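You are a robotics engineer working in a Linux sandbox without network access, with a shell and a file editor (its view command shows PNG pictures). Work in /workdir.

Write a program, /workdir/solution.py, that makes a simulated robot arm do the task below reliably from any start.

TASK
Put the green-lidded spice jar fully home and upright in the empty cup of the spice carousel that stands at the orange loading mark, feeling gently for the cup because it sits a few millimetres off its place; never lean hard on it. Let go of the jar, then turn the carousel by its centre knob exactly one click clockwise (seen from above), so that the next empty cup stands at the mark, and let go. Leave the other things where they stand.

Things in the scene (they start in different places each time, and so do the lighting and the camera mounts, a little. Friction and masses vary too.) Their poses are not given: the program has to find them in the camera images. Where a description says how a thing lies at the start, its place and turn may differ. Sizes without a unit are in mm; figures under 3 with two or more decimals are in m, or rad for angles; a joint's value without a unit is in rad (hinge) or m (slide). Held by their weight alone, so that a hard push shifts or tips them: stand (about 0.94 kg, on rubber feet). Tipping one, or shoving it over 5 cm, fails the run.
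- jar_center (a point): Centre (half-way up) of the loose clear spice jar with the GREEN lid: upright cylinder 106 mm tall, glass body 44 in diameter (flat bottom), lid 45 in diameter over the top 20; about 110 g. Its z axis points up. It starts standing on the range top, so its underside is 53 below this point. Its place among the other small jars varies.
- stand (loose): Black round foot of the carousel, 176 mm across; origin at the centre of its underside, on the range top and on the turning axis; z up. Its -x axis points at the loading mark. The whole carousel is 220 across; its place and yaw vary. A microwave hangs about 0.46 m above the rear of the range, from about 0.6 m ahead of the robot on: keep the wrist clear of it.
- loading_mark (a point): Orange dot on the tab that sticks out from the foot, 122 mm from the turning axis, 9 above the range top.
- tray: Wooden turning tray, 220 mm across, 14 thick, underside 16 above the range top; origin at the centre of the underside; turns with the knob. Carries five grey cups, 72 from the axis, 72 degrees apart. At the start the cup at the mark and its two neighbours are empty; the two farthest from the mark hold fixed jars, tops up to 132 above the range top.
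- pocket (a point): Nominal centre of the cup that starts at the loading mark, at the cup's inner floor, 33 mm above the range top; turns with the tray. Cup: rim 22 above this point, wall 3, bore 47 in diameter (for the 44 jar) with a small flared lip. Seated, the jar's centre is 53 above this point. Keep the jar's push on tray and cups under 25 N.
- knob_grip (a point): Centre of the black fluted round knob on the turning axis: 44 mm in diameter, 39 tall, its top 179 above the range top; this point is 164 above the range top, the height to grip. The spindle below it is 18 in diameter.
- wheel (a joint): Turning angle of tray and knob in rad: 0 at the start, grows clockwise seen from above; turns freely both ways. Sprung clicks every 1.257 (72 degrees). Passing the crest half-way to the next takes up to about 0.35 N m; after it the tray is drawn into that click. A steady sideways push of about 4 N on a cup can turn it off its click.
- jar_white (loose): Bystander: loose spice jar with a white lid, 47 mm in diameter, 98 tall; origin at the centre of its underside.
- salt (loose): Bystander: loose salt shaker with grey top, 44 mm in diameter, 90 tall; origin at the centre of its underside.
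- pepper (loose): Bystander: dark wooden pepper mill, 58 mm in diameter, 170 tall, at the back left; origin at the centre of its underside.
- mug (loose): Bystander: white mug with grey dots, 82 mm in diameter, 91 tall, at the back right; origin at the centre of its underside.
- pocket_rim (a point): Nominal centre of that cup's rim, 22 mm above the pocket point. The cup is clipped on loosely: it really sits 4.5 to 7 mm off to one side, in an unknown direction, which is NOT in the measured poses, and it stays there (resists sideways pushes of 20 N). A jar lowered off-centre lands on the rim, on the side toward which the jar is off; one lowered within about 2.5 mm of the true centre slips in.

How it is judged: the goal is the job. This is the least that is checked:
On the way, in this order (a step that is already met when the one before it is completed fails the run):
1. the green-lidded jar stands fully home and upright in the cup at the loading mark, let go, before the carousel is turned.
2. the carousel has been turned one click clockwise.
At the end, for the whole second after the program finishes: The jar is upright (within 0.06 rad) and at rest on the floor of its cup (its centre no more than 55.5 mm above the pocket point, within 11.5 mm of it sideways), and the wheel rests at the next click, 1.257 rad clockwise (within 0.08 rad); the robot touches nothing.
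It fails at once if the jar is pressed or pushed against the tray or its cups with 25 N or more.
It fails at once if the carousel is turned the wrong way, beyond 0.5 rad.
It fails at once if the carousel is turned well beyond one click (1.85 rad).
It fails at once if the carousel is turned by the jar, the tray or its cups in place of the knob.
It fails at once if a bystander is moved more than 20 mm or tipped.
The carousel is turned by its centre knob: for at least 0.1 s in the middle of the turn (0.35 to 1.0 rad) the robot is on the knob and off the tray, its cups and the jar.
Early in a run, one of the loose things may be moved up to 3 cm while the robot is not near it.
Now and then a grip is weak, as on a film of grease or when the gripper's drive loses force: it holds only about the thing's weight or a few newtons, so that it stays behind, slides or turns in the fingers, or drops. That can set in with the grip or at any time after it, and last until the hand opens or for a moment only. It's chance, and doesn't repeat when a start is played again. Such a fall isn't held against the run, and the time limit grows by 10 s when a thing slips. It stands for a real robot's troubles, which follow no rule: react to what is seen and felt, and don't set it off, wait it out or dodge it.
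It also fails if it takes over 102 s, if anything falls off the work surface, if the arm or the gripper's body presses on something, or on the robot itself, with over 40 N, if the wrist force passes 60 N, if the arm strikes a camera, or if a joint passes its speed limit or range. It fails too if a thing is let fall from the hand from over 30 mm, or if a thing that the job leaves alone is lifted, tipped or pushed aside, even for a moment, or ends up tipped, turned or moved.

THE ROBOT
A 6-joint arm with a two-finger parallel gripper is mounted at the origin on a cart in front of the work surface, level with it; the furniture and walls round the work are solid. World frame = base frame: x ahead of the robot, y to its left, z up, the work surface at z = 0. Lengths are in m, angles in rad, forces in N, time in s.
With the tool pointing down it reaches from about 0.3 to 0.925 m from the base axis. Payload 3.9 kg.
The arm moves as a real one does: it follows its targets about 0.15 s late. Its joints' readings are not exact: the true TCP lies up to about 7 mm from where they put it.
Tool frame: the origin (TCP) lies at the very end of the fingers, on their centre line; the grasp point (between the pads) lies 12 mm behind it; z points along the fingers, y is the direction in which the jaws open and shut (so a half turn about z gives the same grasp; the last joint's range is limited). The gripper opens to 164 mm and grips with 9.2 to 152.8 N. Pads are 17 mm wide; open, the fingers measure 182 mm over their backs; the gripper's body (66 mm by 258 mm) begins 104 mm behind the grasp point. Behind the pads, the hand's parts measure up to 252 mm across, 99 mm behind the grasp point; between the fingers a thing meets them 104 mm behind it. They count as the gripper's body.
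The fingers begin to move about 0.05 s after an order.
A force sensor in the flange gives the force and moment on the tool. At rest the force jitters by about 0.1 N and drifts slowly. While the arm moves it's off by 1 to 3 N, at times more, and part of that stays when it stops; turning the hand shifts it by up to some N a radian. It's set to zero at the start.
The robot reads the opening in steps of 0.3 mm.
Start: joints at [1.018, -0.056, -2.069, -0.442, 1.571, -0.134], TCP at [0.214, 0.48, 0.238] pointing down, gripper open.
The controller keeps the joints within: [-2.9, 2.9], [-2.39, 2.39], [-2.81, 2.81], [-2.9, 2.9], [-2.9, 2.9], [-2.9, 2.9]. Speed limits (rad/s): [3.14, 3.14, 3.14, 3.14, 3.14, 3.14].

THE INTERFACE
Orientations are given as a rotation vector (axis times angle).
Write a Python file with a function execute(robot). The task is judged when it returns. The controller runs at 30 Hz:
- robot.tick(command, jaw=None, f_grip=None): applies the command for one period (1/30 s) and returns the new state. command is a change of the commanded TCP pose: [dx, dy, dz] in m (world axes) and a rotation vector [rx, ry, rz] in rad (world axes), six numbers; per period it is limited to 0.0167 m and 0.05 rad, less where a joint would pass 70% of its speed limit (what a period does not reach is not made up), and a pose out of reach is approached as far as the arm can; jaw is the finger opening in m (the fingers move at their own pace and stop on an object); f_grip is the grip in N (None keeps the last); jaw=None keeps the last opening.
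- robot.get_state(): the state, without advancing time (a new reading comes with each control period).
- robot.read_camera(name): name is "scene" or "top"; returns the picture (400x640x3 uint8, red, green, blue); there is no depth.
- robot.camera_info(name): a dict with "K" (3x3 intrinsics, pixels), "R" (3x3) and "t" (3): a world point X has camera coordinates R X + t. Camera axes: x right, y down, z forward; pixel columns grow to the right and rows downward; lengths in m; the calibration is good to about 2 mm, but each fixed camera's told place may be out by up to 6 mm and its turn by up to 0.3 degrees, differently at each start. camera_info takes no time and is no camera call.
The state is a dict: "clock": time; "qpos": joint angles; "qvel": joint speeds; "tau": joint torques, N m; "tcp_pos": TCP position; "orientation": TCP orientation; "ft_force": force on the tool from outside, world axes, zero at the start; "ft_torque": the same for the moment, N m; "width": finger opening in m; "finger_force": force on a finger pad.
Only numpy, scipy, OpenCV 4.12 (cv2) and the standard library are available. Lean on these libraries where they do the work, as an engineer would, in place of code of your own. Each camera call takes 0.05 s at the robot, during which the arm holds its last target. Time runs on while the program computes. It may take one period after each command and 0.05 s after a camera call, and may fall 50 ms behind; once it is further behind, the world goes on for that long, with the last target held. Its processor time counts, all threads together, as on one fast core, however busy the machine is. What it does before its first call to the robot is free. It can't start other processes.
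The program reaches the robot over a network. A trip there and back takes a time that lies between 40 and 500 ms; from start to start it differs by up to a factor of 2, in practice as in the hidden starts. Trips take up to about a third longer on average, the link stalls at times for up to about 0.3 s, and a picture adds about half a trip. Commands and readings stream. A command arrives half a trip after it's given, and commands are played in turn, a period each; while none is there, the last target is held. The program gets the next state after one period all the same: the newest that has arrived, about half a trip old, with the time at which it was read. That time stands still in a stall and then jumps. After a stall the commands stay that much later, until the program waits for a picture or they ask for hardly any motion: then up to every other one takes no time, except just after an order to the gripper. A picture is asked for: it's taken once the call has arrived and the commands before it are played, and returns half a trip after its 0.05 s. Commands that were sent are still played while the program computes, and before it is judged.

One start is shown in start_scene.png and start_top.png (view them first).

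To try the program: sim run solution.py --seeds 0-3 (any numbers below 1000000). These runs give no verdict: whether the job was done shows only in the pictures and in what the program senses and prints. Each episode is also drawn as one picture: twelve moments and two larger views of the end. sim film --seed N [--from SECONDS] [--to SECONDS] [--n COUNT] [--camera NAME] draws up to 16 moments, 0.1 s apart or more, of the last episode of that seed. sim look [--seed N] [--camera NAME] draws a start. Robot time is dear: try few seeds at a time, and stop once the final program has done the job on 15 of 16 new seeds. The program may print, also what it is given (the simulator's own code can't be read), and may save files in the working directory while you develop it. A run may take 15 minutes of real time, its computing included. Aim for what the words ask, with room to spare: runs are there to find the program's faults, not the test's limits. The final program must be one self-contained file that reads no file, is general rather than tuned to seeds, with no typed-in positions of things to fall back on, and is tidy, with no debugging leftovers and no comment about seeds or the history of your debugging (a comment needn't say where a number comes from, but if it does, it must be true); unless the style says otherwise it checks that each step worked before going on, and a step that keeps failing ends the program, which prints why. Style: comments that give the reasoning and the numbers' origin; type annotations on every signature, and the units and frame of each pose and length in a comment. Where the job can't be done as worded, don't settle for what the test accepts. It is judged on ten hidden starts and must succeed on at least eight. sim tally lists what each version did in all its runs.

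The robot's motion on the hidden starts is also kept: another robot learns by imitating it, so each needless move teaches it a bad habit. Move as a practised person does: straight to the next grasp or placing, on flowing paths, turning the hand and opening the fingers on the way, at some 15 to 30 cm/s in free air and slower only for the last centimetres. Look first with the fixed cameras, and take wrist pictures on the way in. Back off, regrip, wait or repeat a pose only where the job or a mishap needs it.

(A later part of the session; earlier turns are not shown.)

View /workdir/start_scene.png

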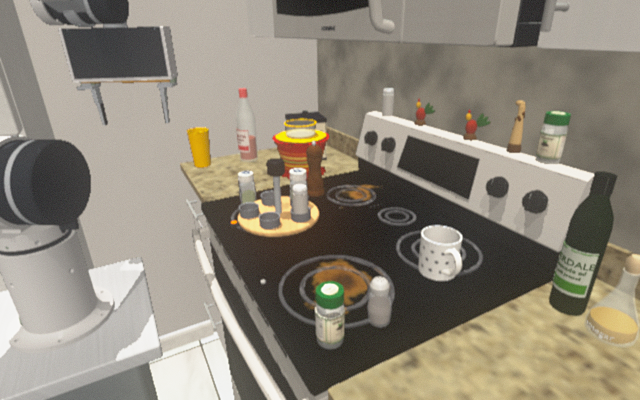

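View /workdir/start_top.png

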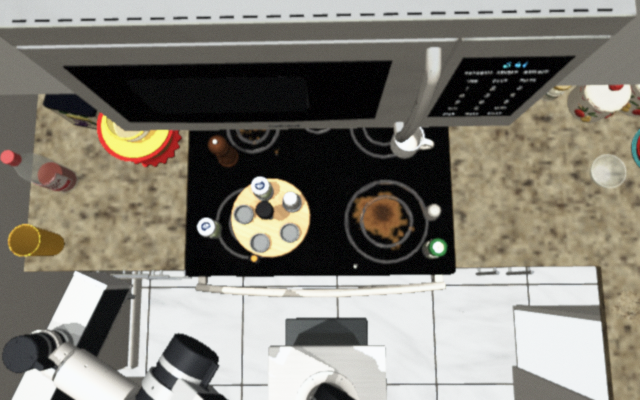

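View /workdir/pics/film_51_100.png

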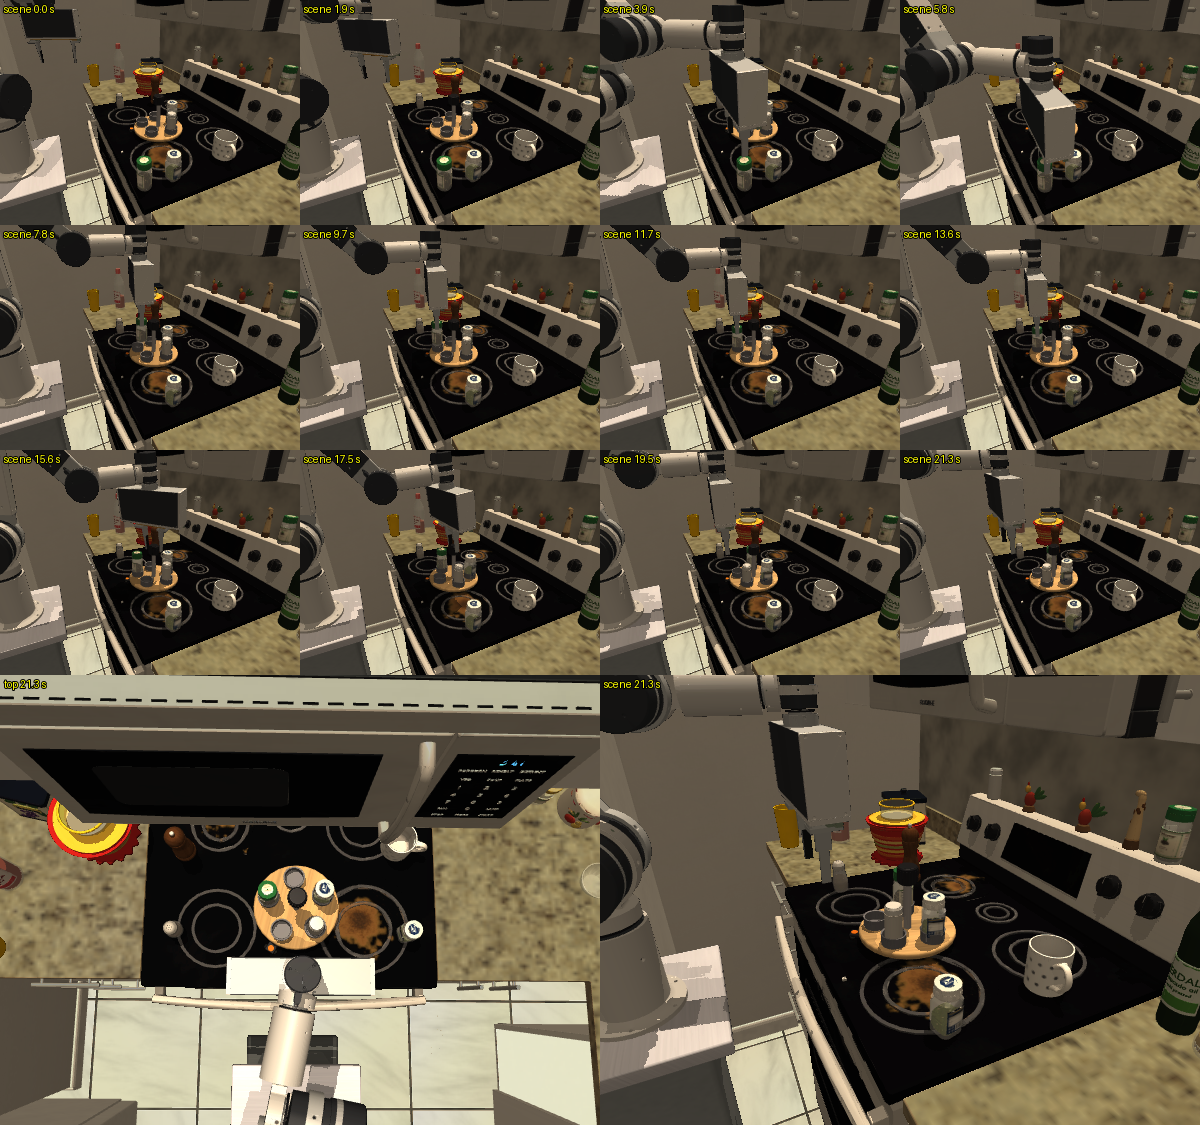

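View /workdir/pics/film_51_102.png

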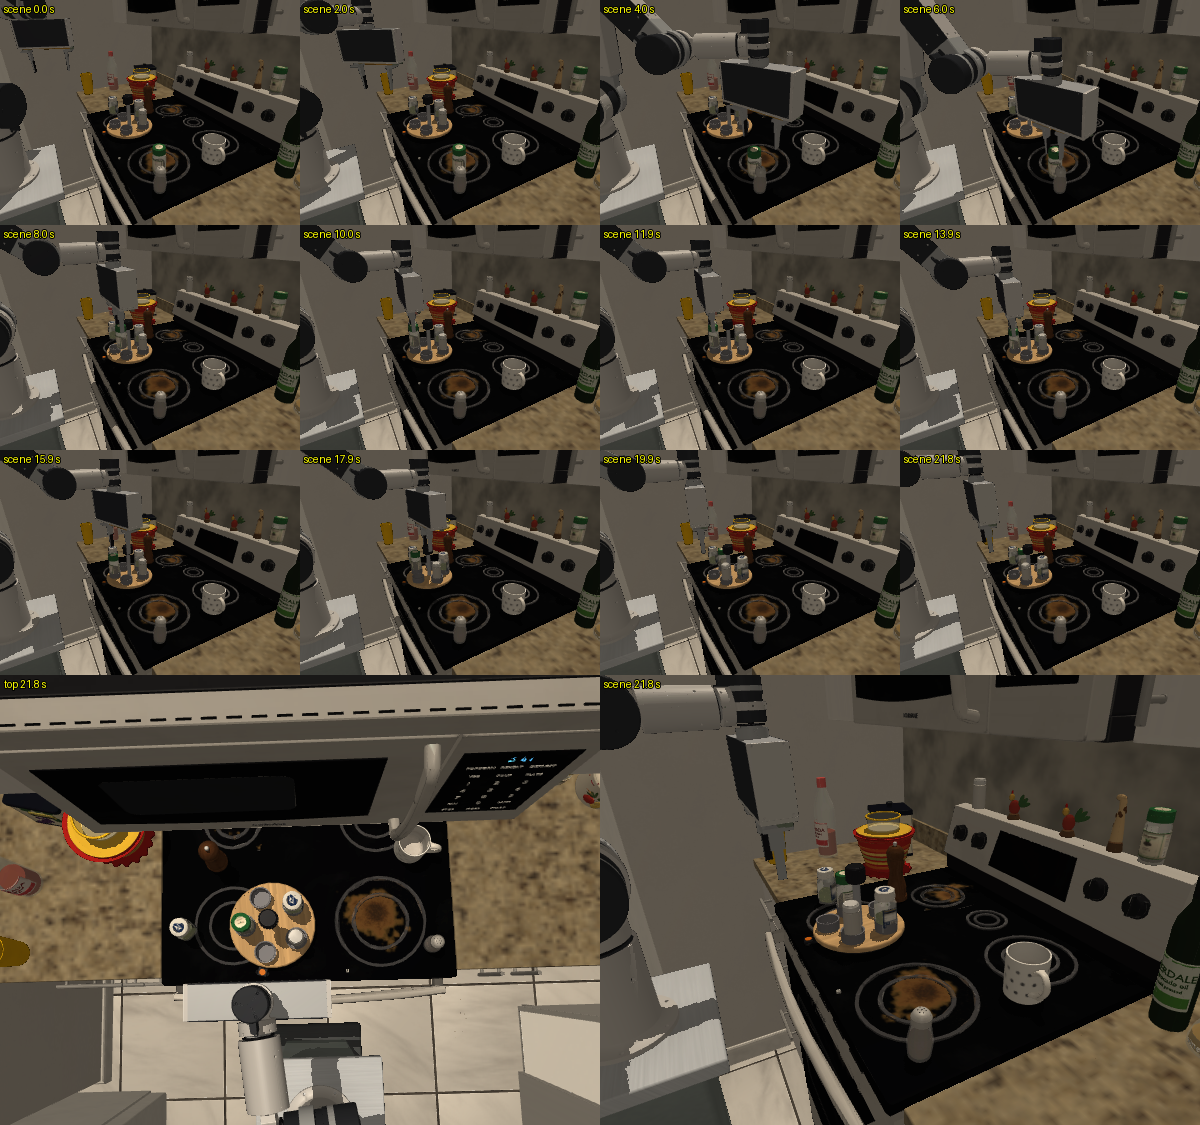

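```bash
cd /workdir && sim run solution.py --seeds 104-107 2>&1 | tail -60
```

```text
seed 104: ran (19.53 s, 0.11 s of it while the program computed)
  peaks (forces smoothed over 0.04 s; joint_speed as a share of its limit): {'wrist_N': 9.63, 'joint_speed': 0.38}
  printed:
    The carousel has been moved by 21 mm.
    Done: the jar is seated and the carousel is turned by 1.27 rad.
seed 105: ran (22.1 s, 0.09 s of it while the program computed)
  peaks (forces smoothed over 0.04 s; joint_speed as a share of its limit): {'wrist_N': 16.59, 'joint_speed': 0.37}
  printed:
    The carousel has been moved by 16 mm.
    Gripping again: the jar stayed behind.
    Done: the jar is seated and the carousel is turned by 1.26 rad.
seed 106: ran (18.22 s, 0.12 s of it while the program computed)
  peaks (forces smoothed over 0.04 s; joint_speed as a share of its limit): {'wrist_N': 10.72, 'joint_speed': 0.37}
  printed:
    The carousel has been moved by 24 mm.
    Done: the jar is seated and the carousel is turned by 1.25 rad.
seed 107: ran (22.58 s, 0.11 s of it while the program computed)
  peaks (forces smoothed over 0.04 s; joint_speed as a share of its limit): {'wrist_N': 18.49, 'joint_speed': 0.35}
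  printed:
    The jar is on the rim; feeling on.
    Done: the jar is seated and the carousel is turned by 1.25 rad.
seed 104 drawn, picture: /workdir/pics/film_55_104.png
seed 105 drawn, picture: /workdir/pics/film_55_105.png
seed 106 drawn, picture: /workdir/pics/film_55_106.png
seed 107 drawn, picture: /workdir/pics/film_55_107.png
4 run
```

```bash
cd /workdir && sim run solution.py --seeds 108-111 2>&1 | tail -60
```

View /workdir/pics/film_55_105.png

```text
seed 108: ran (19.9 s, 0.09 s of it while the program computed)
  peaks (forces smoothed over 0.04 s; joint_speed as a share of its limit): {'wrist_N': 10.54, 'joint_speed': 0.37}
  printed:
    The jar has been moved by 25 mm.
    Done: the jar is seated and the carousel is turned by 1.25 rad.
seed 109: ran (20.92 s, 0.1 s of it while the program computed)
  peaks (forces smoothed over 0.04 s; joint_speed as a share of its limit): {'wrist_N': 9.18, 'joint_speed': 0.37}
  printed:
    The carousel has been moved by 28 mm.
    Done: the jar is seated and the carousel is turned by 1.25 rad.
seed 110: ran (25.35 s, 0.11 s of it while the program computed)
  peaks (forces smoothed over 0.04 s; joint_speed as a share of its limit): {'wrist_N': 20.5, 'joint_speed': 0.36}
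  printed:
    The carousel has been moved by 25 mm.
    The jar is on the rim; feeling on.
    The jar is on the rim; feeling on.
    Done: the jar is seated and the carousel is turned by 1.27 rad.
seed 111: ran (20.11 s, 0.12 s of it while the program computed)
  peaks (forces smoothed over 0.04 s; joint_speed as a share of its limit): {'wrist_N': 11.21, 'joint_speed': 0.37}
  printed:
    The carousel has been moved by 26 mm.
    Done: the jar is seated and the carousel is turned by 1.25 rad.
seed 108 drawn, picture: /workdir/pics/film_59_108.png
seed 109 drawn, picture: /workdir/pics/film_59_109.png
seed 110 drawn, picture: /workdir/pics/film_59_110.png
seed 111 drawn, picture: /workdir/pics/film_59_111.png
4 run
```

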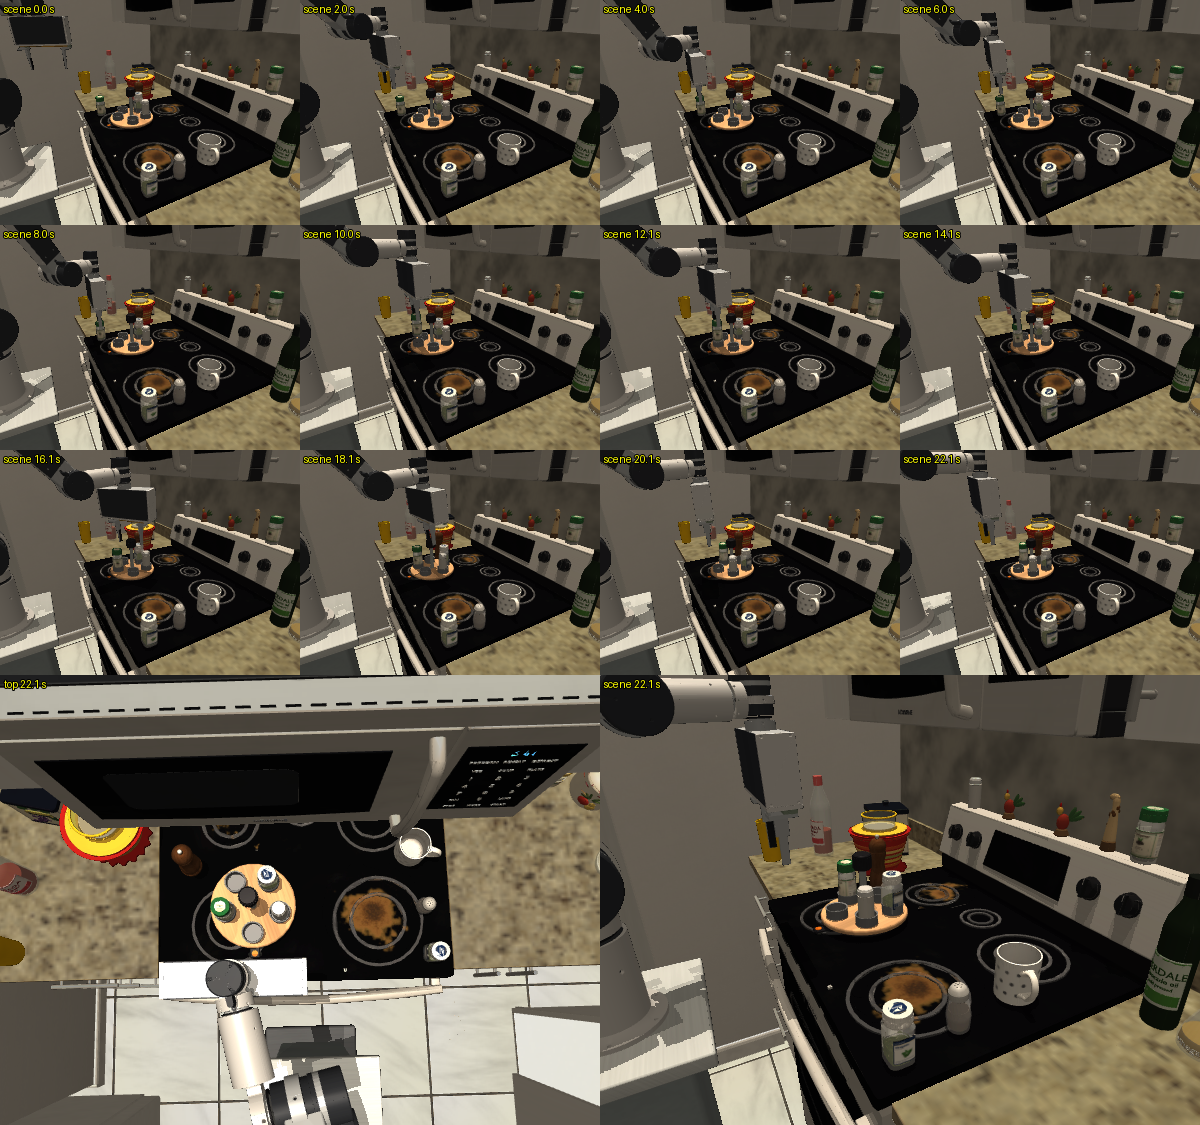

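```bash
cd /workdir && sim run solution.py --seeds 112-115 2>&1 | tail -60
```

View /workdir/pics/film_59_110.png

```text
seed 112: ran (18.65 s, 0.1 s of it while the program computed)
  peaks (forces smoothed over 0.04 s; joint_speed as a share of its limit): {'wrist_N': 10.15, 'joint_speed': 0.39}
  printed:
    The carousel has been moved by 29 mm.
    Done: the jar is seated and the carousel is turned by 1.27 rad.
seed 113: ran (19.96 s, 0.1 s of it while the program computed)
  peaks (forces smoothed over 0.04 s; joint_speed as a share of its limit): {'wrist_N': 15.86, 'joint_speed': 0.36}
  printed:
    The carousel has been moved by 24 mm.
    Done: the jar is seated and the carousel is turned by 1.23 rad.
seed 114: ran (19.29 s, 0.11 s of it while the program computed)
  peaks (forces smoothed over 0.04 s; joint_speed as a share of its limit): {'wrist_N': 10.43, 'joint_speed': 0.37}
  printed:
    The carousel has been moved by 24 mm.
    Done: the jar is seated and the carousel is turned by 1.25 rad.
seed 115: ran (20.4 s, 0.1 s of it while the program computed)
  peaks (forces smoothed over 0.04 s; joint_speed as a share of its limit): {'wrist_N': 13.06, 'joint_speed': 0.36}
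  printed:
    The carousel has been moved by 17 mm.
    Done: the jar is seated and the carousel is turned by 1.23 rad.
seed 112 drawn, picture: /workdir/pics/film_63_112.png
seed 113 drawn, picture: /workdir/pics/film_63_113.png
seed 114 drawn, picture: /workdir/pics/film_63_114.png
seed 115 drawn, picture: /workdir/pics/film_63_115.png
4 run
```

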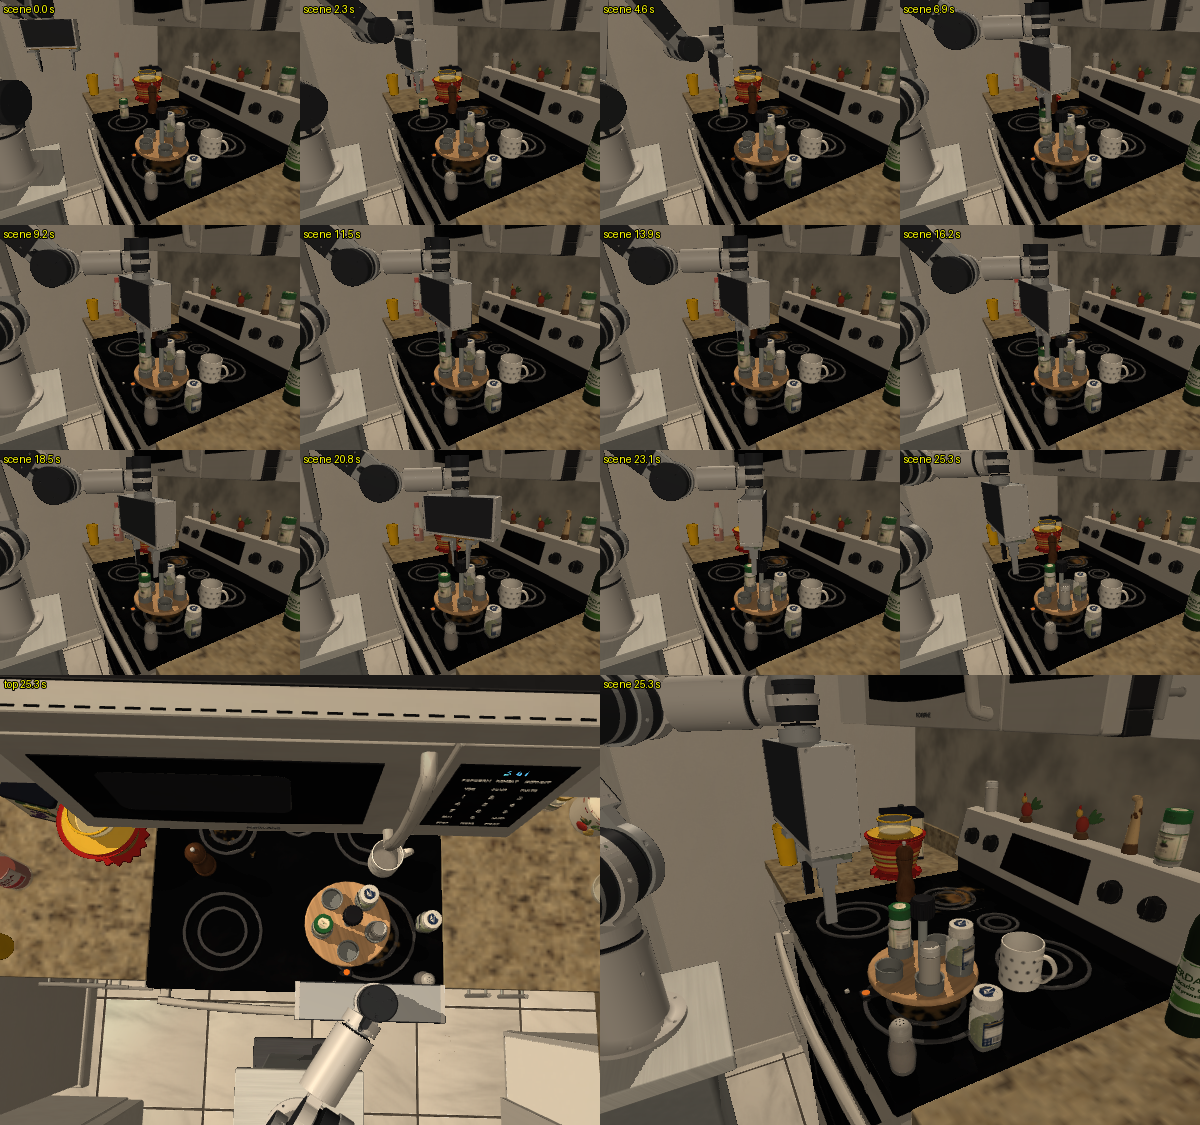

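```bash
cd /workdir && python3 - <<'E'
import cv2,glob,numpy as np
for name,seeds in (("a",range(100,108)),("b",range(108,116))):
    T=[]
    for s in seeds:
        im=cv2.imread(sorted(glob.glob(f'pics/film_*_{s}.png'))[-1])
        top=im[810:1000,140:470]; sc=im[830:1090,760:1100]
        top=cv2.resize(top,(440,253)); sc=cv2.resize(sc,(331,253))
        t=np.hstack([top,sc]); cv2.putText(t,str(s),(5,20),0,0.7,(0,255,255),2); T.append(t)
    cv2.imwrite(f'dev/{name}.png',np.vstack([np.hstack(T[i:i+2]) for i in range(0,8,2)]))
E
sim tally | tail -40; python3 -m pyflakes solution.py 2>&1 | head; grep -n -i "seed\|debug" solution.py
```

View /workdir/dev/a.png

View /workdir/dev/b.png

```text
versions 1-2: 17 runs
version 3, dev/ex1.py: 1 runs, on seeds 0; peak wrist force 24 N, highest fall 0 mm, largest shift of a thing to be left alone 0 mm
version 4, dev/ex2.py: 1 runs, on seeds 3; peak wrist force 1 N, highest fall 0 mm, largest shift of a thing to be left alone 0 mm
version 5, dev/rec.py: 2 runs, on seeds 0-1; peak wrist force 28 N, highest fall 0 mm, largest shift of a thing to be left alone 0 mm
version 6, dev/rec.py: 1 runs, on seeds 4; peak wrist force 64 N, highest fall 0 mm, largest shift of a thing to be left alone 0 mm
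version 7, dev/rec.py: 1 runs, on seeds 4; peak wrist force 21 N, highest fall 0 mm, largest shift of a thing to be left alone 0 mm
version 8, dev/rec.py: 8 runs, on seeds 5-12; peak wrist force 30 N, highest fall 0 mm, largest shift of a thing to be left alone 0 mm
version 9, dev/rec.py: 6 runs, on seeds 16-21; peak wrist force 4 N, highest fall 853 mm, largest shift of a thing to be left alone 0 mm
version 10, dev/rec.py: 6 runs, on seeds 2,7,12-14,21; peak wrist force 19 N, highest fall 0 mm, largest shift of a thing to be left alone 0 mm
version 11, dev/rec.py: 2 runs, on seeds 22-23; peak wrist force 15 N, highest fall 0 mm, largest shift of a thing to be left alone 0 mm
version 12, dev/rec.py: 1 runs, on seeds 24; peak wrist force 11 N, highest fall 23 mm, largest shift of a thing to be left alone 0 mm
version 13, dev/rec.py: 1 runs, on seeds 25; peak wrist force 12 N, highest fall 0 mm, largest shift of a thing to be left alone 0 mm
version 14, solution.py as it stands: 16 runs, on seeds 100-115; peak wrist force 20 N, highest fall 0 mm, largest shift of a thing to be left alone 0 mm
```

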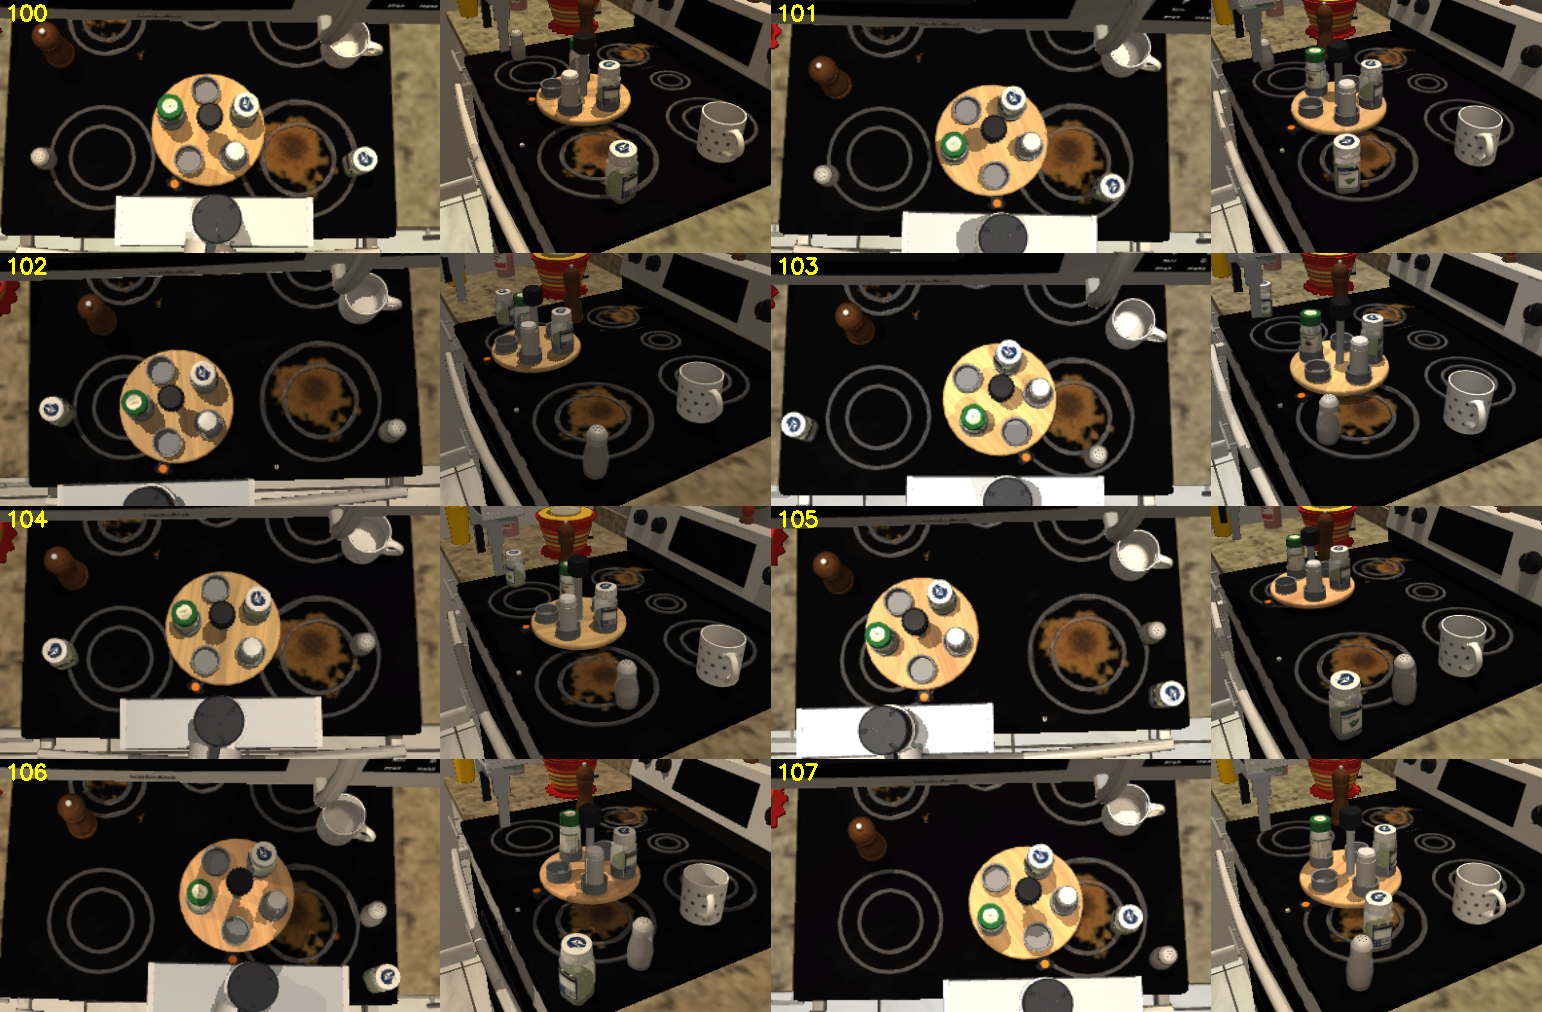

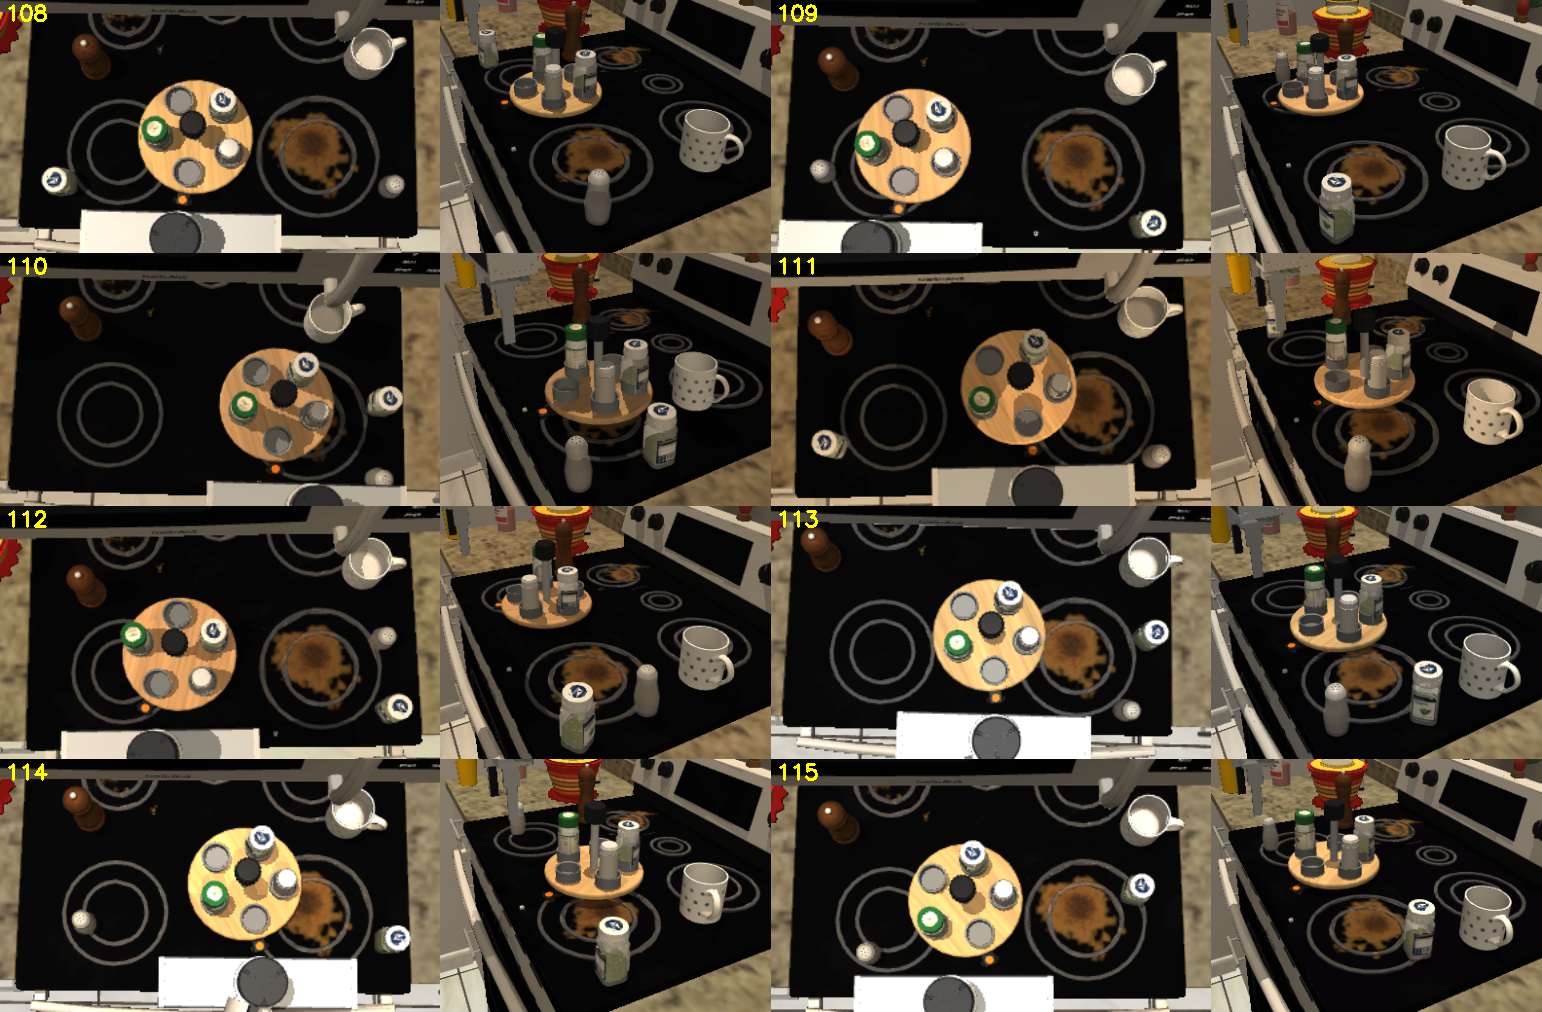

